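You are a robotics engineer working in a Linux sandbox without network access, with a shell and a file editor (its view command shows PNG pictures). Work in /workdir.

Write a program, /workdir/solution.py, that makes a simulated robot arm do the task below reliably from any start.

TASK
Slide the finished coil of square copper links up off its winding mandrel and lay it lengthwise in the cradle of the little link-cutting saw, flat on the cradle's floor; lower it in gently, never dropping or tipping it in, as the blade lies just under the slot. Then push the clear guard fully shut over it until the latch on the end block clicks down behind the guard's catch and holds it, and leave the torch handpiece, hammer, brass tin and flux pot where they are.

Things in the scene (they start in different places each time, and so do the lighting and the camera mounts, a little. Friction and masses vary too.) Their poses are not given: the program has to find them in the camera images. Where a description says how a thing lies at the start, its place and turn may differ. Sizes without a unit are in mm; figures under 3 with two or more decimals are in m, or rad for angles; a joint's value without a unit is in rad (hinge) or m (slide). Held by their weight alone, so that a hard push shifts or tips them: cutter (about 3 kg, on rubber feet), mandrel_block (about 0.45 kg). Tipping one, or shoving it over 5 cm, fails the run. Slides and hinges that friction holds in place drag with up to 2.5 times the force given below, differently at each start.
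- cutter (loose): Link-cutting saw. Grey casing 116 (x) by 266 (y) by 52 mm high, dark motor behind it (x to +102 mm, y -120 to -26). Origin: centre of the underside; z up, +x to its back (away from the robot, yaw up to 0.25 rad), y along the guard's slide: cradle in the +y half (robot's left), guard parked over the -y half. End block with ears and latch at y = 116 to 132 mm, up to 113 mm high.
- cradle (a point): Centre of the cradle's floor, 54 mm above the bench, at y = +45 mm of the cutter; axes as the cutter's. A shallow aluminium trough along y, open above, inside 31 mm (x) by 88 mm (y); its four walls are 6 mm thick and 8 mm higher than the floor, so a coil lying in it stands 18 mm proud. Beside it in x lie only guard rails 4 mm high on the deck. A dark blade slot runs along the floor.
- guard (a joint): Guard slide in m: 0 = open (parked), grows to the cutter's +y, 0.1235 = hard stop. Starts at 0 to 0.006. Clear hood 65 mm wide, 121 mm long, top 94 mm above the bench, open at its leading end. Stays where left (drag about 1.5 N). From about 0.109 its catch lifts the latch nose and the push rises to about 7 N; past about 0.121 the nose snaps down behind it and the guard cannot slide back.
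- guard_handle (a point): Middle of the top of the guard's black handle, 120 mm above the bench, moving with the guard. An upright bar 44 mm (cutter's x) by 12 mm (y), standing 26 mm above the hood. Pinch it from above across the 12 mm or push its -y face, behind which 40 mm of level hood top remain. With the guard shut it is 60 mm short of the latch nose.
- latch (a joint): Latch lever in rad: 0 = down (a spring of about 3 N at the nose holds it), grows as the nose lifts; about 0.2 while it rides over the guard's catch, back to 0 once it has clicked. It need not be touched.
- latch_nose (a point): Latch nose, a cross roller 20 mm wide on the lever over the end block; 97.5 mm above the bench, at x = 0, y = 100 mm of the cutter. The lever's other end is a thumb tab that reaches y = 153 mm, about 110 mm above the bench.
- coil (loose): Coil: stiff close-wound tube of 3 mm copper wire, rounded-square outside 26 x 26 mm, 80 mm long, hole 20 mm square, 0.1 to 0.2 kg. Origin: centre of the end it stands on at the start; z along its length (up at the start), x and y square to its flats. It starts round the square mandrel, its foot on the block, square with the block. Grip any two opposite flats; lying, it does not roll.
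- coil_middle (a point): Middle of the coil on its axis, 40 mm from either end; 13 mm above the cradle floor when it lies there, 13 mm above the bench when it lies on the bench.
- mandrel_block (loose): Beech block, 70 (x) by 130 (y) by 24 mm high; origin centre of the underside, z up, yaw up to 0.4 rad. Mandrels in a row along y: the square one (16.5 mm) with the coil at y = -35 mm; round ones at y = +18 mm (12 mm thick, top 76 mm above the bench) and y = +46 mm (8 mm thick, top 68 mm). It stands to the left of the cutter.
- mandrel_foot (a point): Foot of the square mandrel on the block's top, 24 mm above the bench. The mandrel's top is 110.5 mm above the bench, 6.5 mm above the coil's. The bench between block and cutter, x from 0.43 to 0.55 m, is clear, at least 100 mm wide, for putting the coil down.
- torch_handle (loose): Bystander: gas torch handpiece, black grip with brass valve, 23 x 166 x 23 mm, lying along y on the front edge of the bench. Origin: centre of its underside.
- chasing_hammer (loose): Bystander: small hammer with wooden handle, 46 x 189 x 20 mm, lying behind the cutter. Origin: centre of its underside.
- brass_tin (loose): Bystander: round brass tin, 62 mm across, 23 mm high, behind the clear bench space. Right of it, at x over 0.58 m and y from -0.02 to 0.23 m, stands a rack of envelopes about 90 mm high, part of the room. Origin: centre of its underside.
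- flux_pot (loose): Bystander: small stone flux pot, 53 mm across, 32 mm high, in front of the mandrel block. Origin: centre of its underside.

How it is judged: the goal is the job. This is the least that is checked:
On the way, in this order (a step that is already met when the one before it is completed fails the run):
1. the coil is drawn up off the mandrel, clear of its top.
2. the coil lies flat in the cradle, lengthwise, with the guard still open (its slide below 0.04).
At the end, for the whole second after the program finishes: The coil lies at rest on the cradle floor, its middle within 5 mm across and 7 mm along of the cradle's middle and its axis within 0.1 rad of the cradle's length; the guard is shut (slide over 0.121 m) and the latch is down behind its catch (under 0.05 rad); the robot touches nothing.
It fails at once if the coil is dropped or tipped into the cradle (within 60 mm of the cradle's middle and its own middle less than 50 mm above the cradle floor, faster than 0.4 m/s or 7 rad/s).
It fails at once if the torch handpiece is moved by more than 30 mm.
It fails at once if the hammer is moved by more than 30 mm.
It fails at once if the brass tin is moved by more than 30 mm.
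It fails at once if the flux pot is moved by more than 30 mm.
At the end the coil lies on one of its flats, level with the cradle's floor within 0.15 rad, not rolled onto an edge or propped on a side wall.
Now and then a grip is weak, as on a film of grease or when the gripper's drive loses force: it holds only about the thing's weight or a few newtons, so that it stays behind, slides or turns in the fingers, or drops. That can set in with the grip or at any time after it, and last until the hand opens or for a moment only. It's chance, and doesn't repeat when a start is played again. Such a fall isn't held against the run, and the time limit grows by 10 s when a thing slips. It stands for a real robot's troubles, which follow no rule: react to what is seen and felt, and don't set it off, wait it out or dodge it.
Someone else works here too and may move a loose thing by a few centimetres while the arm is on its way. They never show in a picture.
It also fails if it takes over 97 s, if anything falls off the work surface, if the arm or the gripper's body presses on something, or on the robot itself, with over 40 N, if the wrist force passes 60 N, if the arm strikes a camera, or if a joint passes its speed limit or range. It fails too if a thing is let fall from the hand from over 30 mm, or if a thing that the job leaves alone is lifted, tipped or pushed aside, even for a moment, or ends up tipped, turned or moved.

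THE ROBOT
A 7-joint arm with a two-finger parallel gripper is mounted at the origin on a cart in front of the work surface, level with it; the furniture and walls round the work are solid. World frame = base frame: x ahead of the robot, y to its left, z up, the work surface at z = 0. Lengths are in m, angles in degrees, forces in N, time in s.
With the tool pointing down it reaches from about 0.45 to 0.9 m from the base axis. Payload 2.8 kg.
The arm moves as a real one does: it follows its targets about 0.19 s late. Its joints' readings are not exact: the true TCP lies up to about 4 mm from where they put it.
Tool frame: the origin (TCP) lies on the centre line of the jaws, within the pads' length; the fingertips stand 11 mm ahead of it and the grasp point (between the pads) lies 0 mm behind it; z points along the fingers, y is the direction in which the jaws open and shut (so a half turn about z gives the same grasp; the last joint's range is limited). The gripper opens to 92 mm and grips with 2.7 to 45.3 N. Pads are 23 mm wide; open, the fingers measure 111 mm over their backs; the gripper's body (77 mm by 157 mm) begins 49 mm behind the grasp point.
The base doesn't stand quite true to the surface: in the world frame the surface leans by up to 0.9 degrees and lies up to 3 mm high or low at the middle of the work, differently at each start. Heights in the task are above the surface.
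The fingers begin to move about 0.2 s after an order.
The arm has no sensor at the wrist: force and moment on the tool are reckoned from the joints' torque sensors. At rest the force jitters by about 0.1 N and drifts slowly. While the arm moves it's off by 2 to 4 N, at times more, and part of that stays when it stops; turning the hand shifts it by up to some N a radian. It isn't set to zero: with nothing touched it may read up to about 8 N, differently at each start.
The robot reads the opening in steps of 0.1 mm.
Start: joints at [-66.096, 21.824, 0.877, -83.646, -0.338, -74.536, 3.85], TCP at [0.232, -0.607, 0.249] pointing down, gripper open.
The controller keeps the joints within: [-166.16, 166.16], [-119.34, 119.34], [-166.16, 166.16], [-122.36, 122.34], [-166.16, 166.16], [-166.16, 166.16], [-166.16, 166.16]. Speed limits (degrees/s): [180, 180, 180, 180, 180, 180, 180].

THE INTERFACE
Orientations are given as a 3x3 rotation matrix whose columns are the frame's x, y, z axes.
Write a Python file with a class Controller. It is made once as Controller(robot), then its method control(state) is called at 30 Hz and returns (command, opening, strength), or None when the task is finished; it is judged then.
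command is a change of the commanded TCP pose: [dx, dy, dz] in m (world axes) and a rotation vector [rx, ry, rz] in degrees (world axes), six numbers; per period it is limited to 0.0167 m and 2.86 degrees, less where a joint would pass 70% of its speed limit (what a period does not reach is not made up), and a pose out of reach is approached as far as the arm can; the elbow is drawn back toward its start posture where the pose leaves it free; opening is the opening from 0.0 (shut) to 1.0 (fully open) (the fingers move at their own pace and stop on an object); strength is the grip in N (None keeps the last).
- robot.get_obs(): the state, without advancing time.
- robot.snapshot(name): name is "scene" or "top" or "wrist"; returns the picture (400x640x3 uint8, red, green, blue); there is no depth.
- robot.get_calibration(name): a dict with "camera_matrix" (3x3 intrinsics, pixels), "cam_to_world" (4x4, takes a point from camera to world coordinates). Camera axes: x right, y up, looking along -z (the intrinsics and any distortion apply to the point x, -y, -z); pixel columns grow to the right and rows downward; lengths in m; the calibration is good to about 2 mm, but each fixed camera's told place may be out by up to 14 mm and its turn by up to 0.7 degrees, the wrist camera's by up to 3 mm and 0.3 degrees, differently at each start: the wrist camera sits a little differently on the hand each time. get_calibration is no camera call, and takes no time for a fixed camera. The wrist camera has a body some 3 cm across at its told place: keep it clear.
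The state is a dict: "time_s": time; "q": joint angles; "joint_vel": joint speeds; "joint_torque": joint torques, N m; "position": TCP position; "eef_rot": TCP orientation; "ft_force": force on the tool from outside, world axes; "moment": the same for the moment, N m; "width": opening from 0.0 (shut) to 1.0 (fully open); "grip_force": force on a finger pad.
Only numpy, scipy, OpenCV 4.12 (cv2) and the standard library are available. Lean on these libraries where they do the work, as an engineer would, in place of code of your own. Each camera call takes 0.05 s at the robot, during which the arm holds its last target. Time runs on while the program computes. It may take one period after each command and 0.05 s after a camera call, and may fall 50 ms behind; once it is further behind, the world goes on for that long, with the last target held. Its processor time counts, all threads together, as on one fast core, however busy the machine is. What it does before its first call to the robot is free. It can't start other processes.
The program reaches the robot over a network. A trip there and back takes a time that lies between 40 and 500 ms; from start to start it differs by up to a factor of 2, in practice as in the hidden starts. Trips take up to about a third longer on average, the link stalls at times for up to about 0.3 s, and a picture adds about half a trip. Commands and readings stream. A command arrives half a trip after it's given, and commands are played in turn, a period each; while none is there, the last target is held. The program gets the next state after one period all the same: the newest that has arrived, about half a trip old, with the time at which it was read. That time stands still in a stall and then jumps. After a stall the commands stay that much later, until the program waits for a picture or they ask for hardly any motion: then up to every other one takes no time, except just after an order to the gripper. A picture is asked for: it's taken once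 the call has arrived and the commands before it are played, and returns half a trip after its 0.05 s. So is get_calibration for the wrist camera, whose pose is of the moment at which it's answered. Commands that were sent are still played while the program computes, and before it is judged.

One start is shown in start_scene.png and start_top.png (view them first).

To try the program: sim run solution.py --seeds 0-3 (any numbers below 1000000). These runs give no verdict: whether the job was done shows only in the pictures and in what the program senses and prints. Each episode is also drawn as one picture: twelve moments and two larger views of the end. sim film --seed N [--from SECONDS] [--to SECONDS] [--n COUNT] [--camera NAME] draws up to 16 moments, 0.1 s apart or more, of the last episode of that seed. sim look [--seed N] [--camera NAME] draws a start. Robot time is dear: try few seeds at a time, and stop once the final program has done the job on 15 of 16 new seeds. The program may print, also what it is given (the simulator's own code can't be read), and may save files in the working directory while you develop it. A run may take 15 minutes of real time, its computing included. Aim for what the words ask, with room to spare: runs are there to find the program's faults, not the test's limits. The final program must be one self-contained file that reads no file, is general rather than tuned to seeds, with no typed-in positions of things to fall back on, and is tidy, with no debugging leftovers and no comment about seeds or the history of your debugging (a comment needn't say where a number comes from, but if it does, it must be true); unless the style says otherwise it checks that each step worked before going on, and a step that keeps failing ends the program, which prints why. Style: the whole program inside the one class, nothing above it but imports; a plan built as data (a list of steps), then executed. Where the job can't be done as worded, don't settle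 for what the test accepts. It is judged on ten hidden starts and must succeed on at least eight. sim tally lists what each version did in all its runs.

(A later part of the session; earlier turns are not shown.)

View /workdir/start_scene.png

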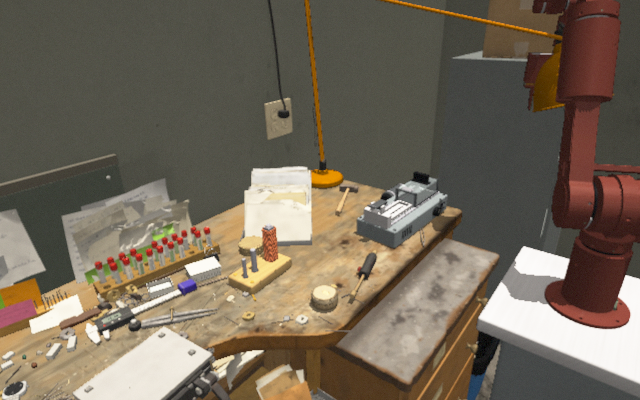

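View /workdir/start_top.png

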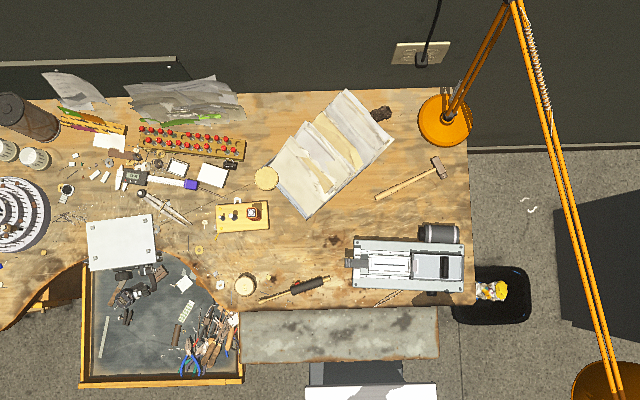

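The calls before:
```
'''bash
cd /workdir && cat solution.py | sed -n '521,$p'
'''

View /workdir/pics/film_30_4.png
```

```text
        points = []
        for pose, boxes in things:
            for low, high in boxes:
                xs, ys = (np.linspace(a, b, 2 + int((b - a) / 0.014)) for a, b in zip(low[:2], high[:2]))
                points.append(self.apply(pose, np.array(list(product(xs, ys, high[2:])))))
        return np.vstack(points)

    def clearance(self, hand, cloud, opening):
        half = opening / 2
        fingers = (((-0.012, half, -0.049), (0.012, half + 0.011, 0.011)),
                   ((-0.012, -half - 0.011, -0.049), (0.012, -half, 0.011)))
        return self.distance(cloud, hand, self.HAND_BOXES + fingers)

    def distance(self, cloud, pose, boxes):
        """The least distance from the points to boxes in the frame `pose`; 0 if one is inside."""
        points = self.apply(np.linalg.inv(pose), cloud)
        gaps = (np.maximum(np.maximum(low - points, points - high), 0.0) for low, high in np.array(boxes))
        return np.sqrt(min(np.einsum("ij,ij->i", gap, gap).min() for gap in gaps))

    def reach_margin(self, hand):
        """How far the wrist is outside the sphere that the folded elbow cannot reach into."""
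        tool = hand[:3, 2]
        pivot = hand[:3, 3] - self.TOOL_LENGTH * tool - self.SHOULDER
        wrist = pivot
        for _ in range(3):
            span, radius = np.linalg.norm(wrist), np.hypot(*wrist[:2])
            cosine = (span ** 2 + self.FOREARM ** 2 - self.UPPER_ARM ** 2) / (2 * span * self.FOREARM)
            slope = np.arctan2(wrist[2], radius) - np.arccos(min(cosine, 1.0))
            forearm = np.array([*(wrist[:2] / radius * np.cos(slope)), np.sin(slope)])
            hinge = np.cross(forearm, tool)
            hinge /= np.linalg.norm(hinge)
            wrist = pivot + self.WRIST_OFFSET * hinge
        if -hinge @ hand[:3, 1] < np.cos(self.LAST_JOINT_LIMIT) or span > 0.93:
            return -1.0
        return span - np.sqrt(self.UPPER_ARM ** 2 + self.FOREARM ** 2
                              + 2 * self.UPPER_ARM * self.FOREARM * np.cos(self.ELBOW_LIMIT))

    # ------------------------------------------------------------------ moving

    def move(self, poses, speed, limit, rest=None, until=None):
        """Moves through the poses with rounded corners. Stops and returns True if the force on
        the hand changes from `rest` by more than `limit`, or once `until(change)` holds."""
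        knots = np.array([self.target] + [self.to_angles(pose) for pose in poses])
        steps = np.diff(knots, axis=0)
        spans = np.maximum(np.linalg.norm(steps[:, :3], axis=1) / speed, np.linalg.norm(steps[:, 3:], axis=1) / 1.1)
        times = np.concatenate([[0.0], np.cumsum(spans + 1e-6)]) * self.RATE
        blend = 4 if speed > 0.04 else 1
        ticks = np.arange(1 - blend, np.ceil(times[-1]) + blend + 1)
        path = np.column_stack([np.interp(ticks, times, column) for column in knots.T])
        path = uniform_filter1d(path, 2 * blend + 1, axis=0, mode="nearest")
        rest = self.state["ft_force"] if rest is None else rest
        force = rest
        for point in path:
            force = (force + self.state["ft_force"]) / 2
            if self.feel(force - rest, steps[-1, :3], limit) or (until is not None and until(force - rest)):
                yield from self.halt()
                return True
            yield self.command(point)
            self.check_hold()
        return False

    def feel(self, force, direction, limit):
        """Whether the force resists the motion by more than `limit`, or is a bump from any side."""
        against = -force @ direction / max(np.linalg.norm(direction), 1e-9)
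        return against > limit or np.linalg.norm(force) > max(limit, self.BUMP_FORCE)

    def halt(self):
        """Takes the target back to where the hand is."""
        for point in np.linspace(self.target, self.to_angles(self.hand()), 2 + int(
                np.linalg.norm(self.target[:3] - self.state["position"]) / 0.008))[1:]:
            yield self.command(point)

    def travel(self, poses, speed=0.25, limit=BUMP_FORCE):
        if (yield from self.move(poses, speed, limit)):
            yield from self.settle()
            raise self.Failure("the hand met something on its way")

    def go(self, poses, speed=0.25, limit=BUMP_FORCE):
        """Travels and comes to rest at the last pose, making up for motion the arm left out."""
        yield from self.travel(poses, speed, limit)
        yield from self.settle()
        if np.linalg.norm(self.target[:3] - self.state["position"]) > 0.006:
            self.target = self.to_angles(self.hand())
            yield from self.travel(poses[-1:], speed, limit)
            yield from self.settle()

    def rise(self, height):
        if self.target[2] < height - 0.002:
            yield from self.travel([self.at_height(self.to_pose(self.target), height)], speed=0.16, limit=np.inf)

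    def settle(self):
        """Waits until fresh readings show the hand at rest."""
        yield from self.pause(0.25)
        readings = []
        for _ in range(2 * self.RATE):
            readings.append(self.state)
            earlier = [old for old in readings if old["time_s"] <= self.state["time_s"] - 0.09]
            if earlier and np.linalg.norm(self.state["position"] - earlier[-1]["position"]) < 0.0005:
                return
            yield from self.pause(0.03)

    def work_fingers(self, opening):
        """Orders an opening and waits until the fingers are there or have stopped on something."""
        self.opening = opening
        start = self.state["time_s"]
        while self.state["time_s"] < start + 1.3:
            yield np.zeros(6)
            gripping = opening == 0.0 and self.state["grip_force"] > 0.8 * self.strength
            if gripping or abs(self.width() - opening) < 0.003:
                return

    def pause(self, seconds):
        for _ in range(round(seconds * self.RATE)):
            yield np.zeros(6)
            self.check_hold()

    def check_hold(self):
        if self.held is not None and self.width() < 0.02:
            self.coil, self.held, self.opening = self.hand() @ self.held, None, self.NARROW_OPENING
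            raise self.Failure("it slipped out of the fingers")

    def command(self, point):
        turn = self.to_pose(point)[:3, :3] @ self.to_pose(self.target)[:3, :3].T
        shift, self.target = point[:3] - self.target[:3], point
        return np.concatenate([shift, Rotation.from_matrix(turn).as_rotvec(degrees=True)])

    def hand(self):
        pose = np.eye(4)
        pose[:3, :3], pose[:3, 3] = self.state["eef_rot"], self.state["position"]
        return pose

    def width(self):
        return self.state["width"] * self.FULL_OPENING

    # ------------------------------------------------------------------ pictures

    def fixed_view(self, name):
        told = self.robot.get_calibration(name)
        image = self.robot.snapshot(name).astype(np.float32)
        return self.View(image, told["camera_matrix"], told["cam_to_world"], None, np.ones(image.shape[:2], np.uint8))

    def wrist_view(self):
        """A wrist picture, with a mask of the pixels that the hand does not hide."""
        image = self.robot.snapshot("wrist").astype(np.float32)
        self.state = self.robot.get_obs()
        self.target[:3] = self.state["position"]
        hand, half = self.hand(), self.width() / 2
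        view = self.View(image, self.wrist_matrix, hand @ self.mount, hand, np.ones(image.shape[:2], np.uint8))
        parts = [list(product((-0.012, 0.0125), (side * (half - 0.001), side * (half + 0.008)), (0.012,)))
                 + list(product((-0.012, 0.0125), (side * (half - 0.001), side * (half + 0.014)), (-0.05,)))
                 for side in (-1, 1)]
        parts += [list(product((-0.012, 0.0125), (side * half, side * (half + 0.06)), (-0.044, -0.06))) for side in (-1, 1)]
        parts.append(list(product((-0.03, 0.0205), (-0.1, 0.1), (-0.068,))))
        for part in parts:
            self.fill(view.free, self.project(view, self.apply(hand, np.array(part))), 0)
        return view

    def project(self, view, points):
        local = (points - view.camera[:3, 3]) @ view.camera[:3, :3] * (1, -1, -1)
        return local[..., :2] / local[..., 2:] * np.diag(view.matrix)[:2] + view.matrix[:2, 2]

    def unproject(self, view, pixel, height):
        ray = view.camera[:3, :3] @ (np.linalg.solve(view.matrix, (*pixel, 1.0)) * (1, -1, -1))
        return view.camera[:3, 3] + ray * (height - view.camera[2, 3]) / ray[2]

    def rectify(self, view, image, plane, corner, size, pitch):
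        """`image` as seen square on in the xy plane of `plane`: columns along x, rows along y."""
        frame = np.float32([(0, 0), (size[0], 0), (0, size[1]), size])
        points = np.column_stack([corner + frame * pitch, np.zeros(4)])
        warp = cv2.getPerspectiveTransform(frame, np.float32(self.project(view, self.apply(plane, points))))
        return cv2.warpPerspective(image, warp, size, flags=cv2.INTER_LINEAR | cv2.WARP_INVERSE_MAP)

    @staticmethod
    def fill(mask, pixels, value):
        outline = cv2.convexHull(np.clip(pixels * 16, -1e5, 1e5).astype(np.int32))
        cv2.fillConvexPoly(mask, outline, value, shift=4)

    @staticmethod
    def sample(image, pixels):
        pixels = np.float32(pixels)
        return cv2.remap(image, pixels[..., 0], pixels[..., 1], cv2.INTER_LINEAR)

    @staticmethod
    def hues(rgb):
        """log(red/green) and log(green/blue), which shadows leave much the same."""
        logs = np.log(rgb + 6.0)
        return logs[..., 0] - logs[..., 1], logs[..., 1] - logs[..., 2]

    def redness(self, rgb):
        return self.hues(rgb)[0]

    def copperness(self, rgb):
        red, yellow = self.hues(rgb)
        return np.minimum(red - 0.35 * yellow, 0.4)

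    def find_edges(self, view, pose, points, normals, radius, quality, least):
        """Searches along the outward normals for where `quality` of the colour drops. Returns
        (view, points, normals, pixels) for the model points whose edge was found."""
        offsets = np.arange(-radius - 1.5, radius + 1.6, 0.5)
        rays = self.project(view, self.apply(pose, points))[:, None] + offsets[:, None] * normals[:, None]
        colours = uniform_filter1d(self.sample(view.image, rays), 3, axis=1)
        level = quality(colours)
        drop = (level[:, :-6] - level[:, 6:]) * self.sample(view.free, rays)[:, 3:-3]
        rows, peak = np.arange(len(points)), drop.argmax(axis=1)
        # A hue changes sooner on the darker side of an edge, so the exact place is taken from a
        # linear mix of red and green that is zero on the outside.
        outside = colours[rows, np.minimum(peak + 8, len(offsets) - 1)] + 1.0
        mix = colours[..., 0] - colours[..., 1] * outside[:, :1] / outside[:, 1:2]
        slope = np.maximum(mix[:, 2:-4] - mix[:, 4:-2], 0.0)
        weight = (slope * (np.abs(np.arange(slope.shape[1]) - peak[:, None]) <= 4)) ** 2
        found = (weight * offsets[3:-3]).sum(axis=1) / (weight.sum(axis=1) + 1e-9)
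        middle = len(offsets) // 2
        good = (drop[rows, peak] > least) & (self.sample(view.free, rays)[:, middle - 3:middle + 4].min(axis=1) > 0)
        pixels = rays[:, middle] + found[:, None] * normals
        return view, points[good], normals[good], pixels[good]

    def refine(self, pose, spread, measure, radii):
        """Fits a pose to image features. `spread` says how far it may be out along and about its
        own axes (0: not at all); `measure(pose, radius)` lists what `find_edges` returns.
        Returns the pose and the number of features that agree with it."""
        spread = np.array(spread)
        loose = spread > 0
        change = np.zeros(loose.sum())

        def changed(values):
            six = np.zeros(6)
            six[loose] = values * spread[loose]
            return pose @ self.pose(six[:3], *six[:2:-1])

        def misses(values, features):
            trial = changed(values)
            return np.concatenate([((self.project(view, self.apply(trial, points)) - pixels) * normals).sum(axis=1)
                                   for view, points, normals, pixels in features] + [values])

        for radius in radii:
            features = measure(changed(change), radius)
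            fit = least_squares(misses, change, args=(features,), loss="cauchy", f_scale=radius / 3, max_nfev=8, ftol=1e-3)
            change = fit.x
        return changed(change), int(np.sum(np.abs(fit.fun[:-len(change)]) < 1.5))

    # ------------------------------------------------------------------ seeing the hand and the saw

    def fit_pads(self, view):
        """The hand's pose from the borders between the green pads and the red fingers."""
        half = self.width() / 2
        borders = [np.linspace(start, end, 16) for side in (-1, 1) for start, end in (
            ((0.01074, side * (half + 0.0028), 0.006), (0.01074, side * (half + 0.0028), -0.02)),
            ((0.006, side * (half + 0.0031), -0.0288), (-0.006, side * (half + 0.0031), -0.0288)))]
        normals = []
        for border in borders:
            start, end = self.project(view, self.apply(view.hand, border[[0, -1]]))
            normal = np.array([end[1] - start[1], start[0] - end[0]]) / np.linalg.norm(end - start)
            normals += [normal * np.sign(normal[0] * -border[0, 1])] * len(border)
        points, normals = np.vstack(borders), np.array(normals)
        view = view._replace(free=np.ones_like(view.free))
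        hand, agreeing = self.refine(
            view.hand, (0.003, 0.003, 0.003, 0, 0, 0),
            lambda pose, radius: [self.find_edges(view, pose, points, normals, radius, self.redness, 0.2)], (14, 8, 4, 3))
        if agreeing < 0.7 * len(points):
            raise self.Failure("the finger pads are not seen")
        return hand

    def spot_saw(self, view):
        """The saw's rough pose, by matching its greys and its outline to the top picture."""
        pitch, corner, half = 0.003, np.array([0.22, -0.45]), 58
        picture = self.rectify(view, view.image, self.pose((0, 0, 0.07)), corner, (180, 280), pitch)
        grey = np.float32(np.clip(1.6 - 4 * (1 - picture.min(axis=2) / (picture.max(axis=2) + 1)), 0, 1))
        light = picture.mean(axis=2)
        shades = (0.75, 0.35, 1.0, 0.95, 0.45, 0.75, 0.1)
        options = []
        for yaw in np.arange(-0.36, 0.37, 0.04):
            outline, shading = np.zeros((2, 2 * half + 1, 2 * half + 1), np.float32)
            shading += 0.65
            for (low, high), shade in zip(self.SAW_BOXES, shades):
                corners = self.apply(self.pose(yaw=yaw), np.array(list(product(*zip(low, high)))))[:, :2] / pitch + half
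                self.fill(outline, corners, 1.0)
                self.fill(shading, corners, shade)
            match = sum(cv2.matchTemplate(image, template[:, 20:-16], cv2.TM_CCOEFF_NORMED)
                        for image, template in ((grey, outline), (light, shading))) / 2
            _, score, _, place = cv2.minMaxLoc(match)
< truncated lines 281-295 >
        hood = np.median(ahead[ahead > 2 * ahead[0]])
        return first + (darkest + np.argmax(ahead > (ahead[0] + hood) / 2)) * pitch - self.FLANGE_FRONT

    def update_saw(self, view, tilt=0.0):
        """Takes the saw's pose from its screw heads and blade slot; returns whether they were
        found. Only a view of the whole saw can also tell how far it `tilt`s."""
        guess = self.saw
        pitch, corner, size = 0.0005, np.array([-0.14, -0.22]), (560, 880)
        plane = guess @ self.pose((0, 0, self.CRADLE[2]))
        neutral = (sum(self.hues(cv2.blur(view.image, (3, 3)))) < 0.38) * view.free
        neutral = self.rectify(view, np.float32(neutral), plane, corner, size, pitch) > 0.99
        light = self.rectify(view, np.log(view.image.mean(axis=2) + 10), plane, corner, size, pitch)

        def darkness(surround, blur):
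            """How much darker each place is than the darkest part of its surround."""
            blurred = cv2.GaussianBlur(light, None, blur[0], sigmaY=blur[1])
            return np.maximum(cv2.erode(blurred, surround) - blurred, 0) * neutral

        small, large = (cv2.circle(np.zeros((2 * r + 1, 2 * r + 1), np.uint8), (r, r), r, 1) for r in (5, 10))
        # Each kind of mark: its map, its points, its usual contrast, its vote, its search window.
        uncovered = (self.RAIL_SCREWS[:, 1] < 0) == self.guard_pushed
        marks = [(darkness(small, (1.2, 1.2)), self.RAIL_SCREWS[uncovered], 0.2, 1.0, (17, 17)),
                 (darkness(large, (2.0, 2.0)), self.CORNER_SCREWS, 0.15, 1.0, (21, 21))]
        if not self.guard_pushed:
            marks.append((darkness(large[10:11], (1.0, 4.0)), self.SLOT, 0.7, 0.3, (15, 1)))

        def on_map(pose, points):
            """Where the lines of sight to the saw's points cross the rectified picture."""
            eye, *seen = self.apply(np.linalg.inv(plane), np.vstack([view.camera[:3, 3], self.apply(pose, points)]))
            seen = np.array(seen)
            return ((eye + (seen - eye) * eye[2] / (eye[2] - seen[:, 2:]))[:, :2] - corner) / pitch

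        votes = [(cv2.blur(cv2.dilate(np.minimum(image / full, 1.0), np.ones((7, 7))), (5, 5)) * weight, points)
                 for image, points, full, weight, _ in marks]
        reach = round(0.06 / pitch)
        options = []
        for turn in np.arange(-0.24, 0.241, 0.02):
            trial = guess @ self.pose(self.CRADLE, turn) @ self.pose(-self.CRADLE)
            tally = sum(cv2.getRectSubPix(image, (2 * reach + 1, 2 * reach + 1), tuple(place))
                        for image, points in votes for place in on_map(trial, points))
            _, score, _, place = cv2.minMaxLoc(tally)
            options.append((score - abs(turn), turn, (np.array(place) - reach) * pitch))
        _, turn, shift = max(options, key=lambda option: option[0])
        start = guess @ self.pose(self.CRADLE + (*shift, 0), turn) @ self.pose(-self.CRADLE)

        def measure(pose, radius):
            rows = []
            for image, points, full, _, window in marks:
                for point, place in zip(points, on_map(pose, points)):
                    patch = cv2.getRectSubPix(image, window, tuple(place))
                    if patch.max() > 0.4 * full:
                        moments = cv2.moments(np.maximum(patch - patch.max() / 2, 0))
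                        centre = place + np.array([moments["m10"], moments["m01"]]) / moments["m00"] - np.array(window) // 2
                        pixel, beside = self.project(view, self.apply(plane, np.array(
                            [(*(corner + (centre + (step, 0)) * pitch), 0.0) for step in (0, 1)])))
                        across = (beside - pixel) / np.linalg.norm(beside - pixel)
                        rows.append((point, across, pixel))
                        if window[1] > 1:
                            rows.append((point, across[::-1] * (-1, 1), pixel))
            return [(view, *map(np.array, zip(*rows)))] if rows else []

        saw, agreeing = self.refine(start, (0.02, 0.02, 0.005, tilt, tilt / 2, 0.1), measure, (5, 3, 2))
        if agreeing >= 7:
            self.saw = saw
        return agreeing >= 7

    # ------------------------------------------------------------------ seeing the coil

    def coil_shape(self):
        """Corner points of the coil's rounded-square ends."""
        angles = np.concatenate([np.linspace(0, np.pi / 2, 4) + k * np.pi / 2 for k in range(4)])
        centres = np.repeat([(1, 1), (-1, 1), (-1, -1), (1, -1)], 4, axis=0) * self.OUTLINE_FLAT
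        section = centres + self.OUTLINE_CORNER * np.column_stack([np.cos(angles), np.sin(angles)])
        return np.array([(end, y, z) for end in (-self.OUTLINE_HALF_LENGTH, self.OUTLINE_HALF_LENGTH) for y, z in section])

    def copper_blobs(self, view):
        """Outlines of the copper-coloured patches, largest first."""
        red, yellow = self.hues(cv2.GaussianBlur(view.image, None, 1.0))
        mask = np.uint8((red - 0.35 * yellow > 0.22) & (yellow > 0.4 * red) & (yellow < 1.3 * red)) * view.free
        size = 3 if view.hand is None else 7
        mask = cv2.morphologyEx(mask, cv2.MORPH_CLOSE, np.ones((size, size)))
        mask = cv2.morphologyEx(mask, cv2.MORPH_OPEN, np.ones((2, 2)))
        outlines = cv2.findContours(mask, cv2.RETR_EXTERNAL, cv2.CHAIN_APPROX_SIMPLE)[0]
        return sorted((cv2.convexHull(outline) for outline in outlines), key=cv2.contourArea, reverse=True)

    def coil_blob(self, view, height=0.04):
        """The largest copper patch that is over the bench and no bigger than the coil can look."""
        for outline in self.copper_blobs(view):
            place = self.unproject(view, cv2.minAreaRect(outline)[0], height)
            scale = np.linalg.norm(place - view.camera[:3, 3]) / view.matrix[0, 0]
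            if 0.3 < place[0] < 0.75 and -0.27 < place[1] < 0.55 and 0.0004 < cv2.contourArea(outline) * scale ** 2 < 0.008:
                return outline, place
        return None, None

    def spot_coil(self, view, height=0.04):
        return self.coil_blob(view, height)[1]

    def overlap(self, view, outline, coil):
        """Intersection over union of a patch and the visible part of a coil at `coil`."""
        seen, drawn = np.zeros((2, *view.free.shape), np.uint8)
        cv2.fillConvexPoly(seen, outline, 1)
        cv2.polylines(seen, [outline], True, 1, 2)
        self.fill(drawn, self.project(view, self.apply(coil, self.coil_shape())), 1)
        free = self.mask_mandrels(view, coil).free
        return cv2.countNonZero(seen & drawn & free) / max(cv2.countNonZero((seen | drawn) & free), 1)

    def mask_mandrels(self, view, coil):
        """The view without the parts where mandrels would hide a coil that stands at `coil`."""
        block = self.block_under(coil)
        if block is None:
            return view
        free = view.free.copy()
        in_front = self.BLOCK_BOXES[1:] if (np.linalg.inv(block) @ view.camera)[1, 3] > 0.02 else ()
        for low, high in in_front + (((*self.MANDREL_BOX[0][:2], 0.104), self.MANDREL_BOX[1]),):
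            corners = np.array(list(product(*zip(np.subtract(low, 0.001), np.add(high, 0.001)))))
            self.fill(free, self.project(view, self.apply(block, corners)), 0)
        return view._replace(free=free)

    def coil_outline(self, view, coil, radius):
        """Finds the copper's edge around the outline of a coil at `coil`."""
        shape = self.coil_shape()
        pixels = self.project(view, self.apply(coil, shape))
        hull = cv2.convexHull(np.float32(pixels), returnPoints=False).ravel()
        points, normals = [], []
        for a, b in zip(hull, np.roll(hull, -1)):
            along = pixels[b] - pixels[a]
            length = np.linalg.norm(along)
            count = round(length / 3)
            points += [shape[a] + (shape[b] - shape[a]) * (k + 0.5) / count for k in range(count)]
            normals += [(along[1] / length, -along[0] / length)] * count
        return self.find_edges(self.mask_mandrels(view, coil), coil, np.array(points), np.array(normals), radius, self.copperness, 0.08)

    def fit_outline(self, views, coil, spread, radii):
        return self.refine(
            coil, spread, lambda pose, radius: [self.coil_outline(view, pose, radius) for view in views], radii)[0]

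    def fit_ribs(self, view, coil):
        """Corrects the coil's distance and pitch from the spacing of the turns on its upper flat,
        which tells them far better than its outline. Returns None if the turns do not show."""
        along = np.arange(-0.035, 0.035, 0.0003)
        strip = np.stack(np.broadcast_arrays(along[:, None], np.linspace(-0.004, 0.004, 5), self.RIB_HEIGHT), axis=-1)
        pixels = self.project(view, self.apply(coil, strip))
        shade = np.log(self.sample(view.image, pixels)[..., 0].mean(axis=1) + 6)
        ripple = np.clip(shade - uniform_filter1d(shade, 10), -0.06, 0.06) * self.sample(view.free, pixels)[:, 2]
        eye = np.linalg.solve(coil, view.camera[:, 3])[:3]
        sight = strip[:, 2] - eye
        options = []
        for pitch in np.arange(-16, 17) * 0.015:
            axis, _, normal = self.pose(pitch=pitch)[:3, :3].T
            scales = np.arange(0.88, 1.12, 0.002)
            depths = self.RIB_HEIGHT - scales * (eye @ normal)
            phases = np.outer(depths, (sight @ axis) / (sight @ normal)) * (2 * np.pi / self.RIB_SPACING)
            strength = np.hypot(np.cos(phases) @ ripple, np.sin(phases) @ ripple)
            options.append((strength.max() * (1.06 if pitch == 0 else 1.0), pitch, scales[strength.argmax()]))
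        strength, pitch, scale = max(options)
        if strength < 0.5 * np.abs(ripple).sum() or eye[2] < 0.6 * np.linalg.norm(eye):
            return None
        return coil @ self.pose(eye * (1 - scale), pitch=pitch)

    def fit_standing(self, views, coil, radii, turn=0.2):
        upright = self.pose(coil[:3, 3], np.arctan2(-coil[0, 1], coil[1, 1]), np.pi / 2)
        return self.fit_outline(views, upright, (0.01, 0.01, 0.01, turn, 0, 0), radii)

    def fit_lying(self, view, coil, radii):
        """Fits a coil that lies or leans; one that is nearly level is taken to be quite so."""
        coil = self.fit_outline([view], coil, (0.01, 0.01, 0.005, 0, 0, 0.2), radii)
        ribbed = self.fit_ribs(view, coil)
        if ribbed is None:
            return coil
        pitch = -np.arcsin(ribbed[2, 0])
        coil = self.pose(ribbed[:3, 3], np.arctan2(-ribbed[0, 1], ribbed[1, 1]), pitch * (abs(pitch) > 0.06))
        return self.fit_outline([view], coil, (0.01, 0.01, 0, 0, 0, 0.2), (5, 2))

    def recognise_coil(self, view, expected=None):
        """The coil's pose in a wrist view: as expected if that fits, else the best of all ways
        in which it could stand, lie or lean."""
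        outline, _ = self.coil_blob(view)
        if outline is None:
            raise self.Failure("the wrist camera does not see it")

        def score(coil):
            return self.overlap(view, outline, coil)

        fits = []
        if expected is not None and score(expected) > 0.5:
            fits.append(self.fit_lying(view, expected, (10, 5)))
        if not fits or score(fits[0]) < 0.85:
            moments = cv2.moments(outline)
            centre = np.array([moments["m10"], moments["m01"]]) / moments["m00"]
            length = 0.5 * np.arctan2(2 * moments["mu11"], moments["mu20"] - moments["mu02"])
            along = self.unproject(view, centre + (np.cos(length), np.sin(length)), 0.0) - self.unproject(view, centre, 0.0)
            yaw = np.arctan2(along[1], along[0])
            families = (product((0.04, 0.064, 0.09), np.arange(4) * np.pi / 8, (np.pi / 2,)),
                        product((0.013, 0.037, 0.07, 0.107), (yaw - 0.1, yaw, yaw + 0.1), (0.0,)),
                        product((0.027, 0.045, 0.075), (yaw,), (-0.65, -0.35)),
                        product((0.027, 0.045, 0.075), (yaw,), (0.35, 0.65)))
            upright, level, *leaning = (max((self.pose(self.unproject(view, centre, self.saw[2, 3] + height), *angles)
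                                             for height, *angles in family), key=score) for family in families)
            fits += [self.fit_standing([view], upright, (12, 6, 3)), self.fit_lying(view, level, (12, 5))]
            leaning = [self.fit_lying(view, start, (12, 5)) for start in leaning if score(start) > 0.55]
            fits += [fit for fit in leaning if abs(fit[2, 0]) > 0.22]
        coil = max(fits, key=lambda fit: score(fit) - 0.04 * (0.22 < abs(fit[2, 0]) < 0.99))
        if score(coil) < 0.7:
            raise self.Failure("the copper in view does not have the coil's shape")
        return coil

    def fit_held(self, view):
        """The coil's pose in the hand; between the pads it can only slide and swing."""
        outlines = self.copper_blobs(view)
        if not outlines:
            raise self.Failure("the coil is not seen in the hand")

        def score(coil):
            return self.overlap(view, outlines[0], coil)

        coil = self.fit_outline([view], view.hand @ self.held, (0.005, 0.001, 0, 0, 0, 0.01), (10, 4))
        if score(coil) < 0.88 or self.fit_ribs(view, coil) is None:
            starts = [view.hand @ self.pose(pitch=swing) @ self.held @ self.pose((slide, 0, sink))
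                      for swing, slide, sink in product(np.arange(-1.8, 0.7, 0.2), (-0.01, 0.0, 0.01, 0.02), (0.0, -0.005))]
            fits = [self.fit_outline([view], start, (0.01, 0.001, 0.002, 0, 0.2, 0.01), (12, 6, 3))
                    for start in sorted(starts, key=score)[-3:]]
            coil = max(fits + [coil], key=score)
        ribbed = self.fit_ribs(view, coil)
        if ribbed is not None:
            coil = self.fit_outline([view], ribbed, (0.005, 0.001, 0, 0, 0, 0.01), (6, 2))
        held = np.linalg.inv(view.hand) @ coil
        along = held[:3, 0]
        return self.pose(held[:3, 3] * (1, 0, 1), pitch=np.arctan2(-along[2], along[0])) @ self.POINT_DOWN

    # ------------------------------------------------------------------ poses

    @staticmethod
    def pose(place=(0.0, 0.0, 0.0), yaw=0.0, pitch=0.0, roll=0.0):
        pose = np.eye(4)
        pose[:3, :3] = Rotation.from_euler("ZYX", (yaw, pitch, roll)).as_matrix()
        pose[:3, 3] = place
        return pose

    def hand_pose(self, place, yaw, lean=0.0, roll=0.0):
        return self.pose(place, yaw, lean, roll) @ self.POINT_DOWN

    def to_angles(self, hand):
        return np.concatenate([hand[:3, 3], Rotation.from_matrix((hand @ self.POINT_DOWN)[:3, :3]).as_euler("ZYX")])

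    def to_pose(self, angles):
        return self.hand_pose(angles[:3], *angles[3:])

    def shifted(self, pose, z):
        return self.at_height(pose, pose[2, 3] + z)

    @staticmethod
    def at_height(pose, height):
        pose = pose.copy()
        pose[2, 3] = height
        return pose

    @staticmethod
    def apply(pose, points):
        return points @ pose[:3, :3].T + pose[:3, 3]
```

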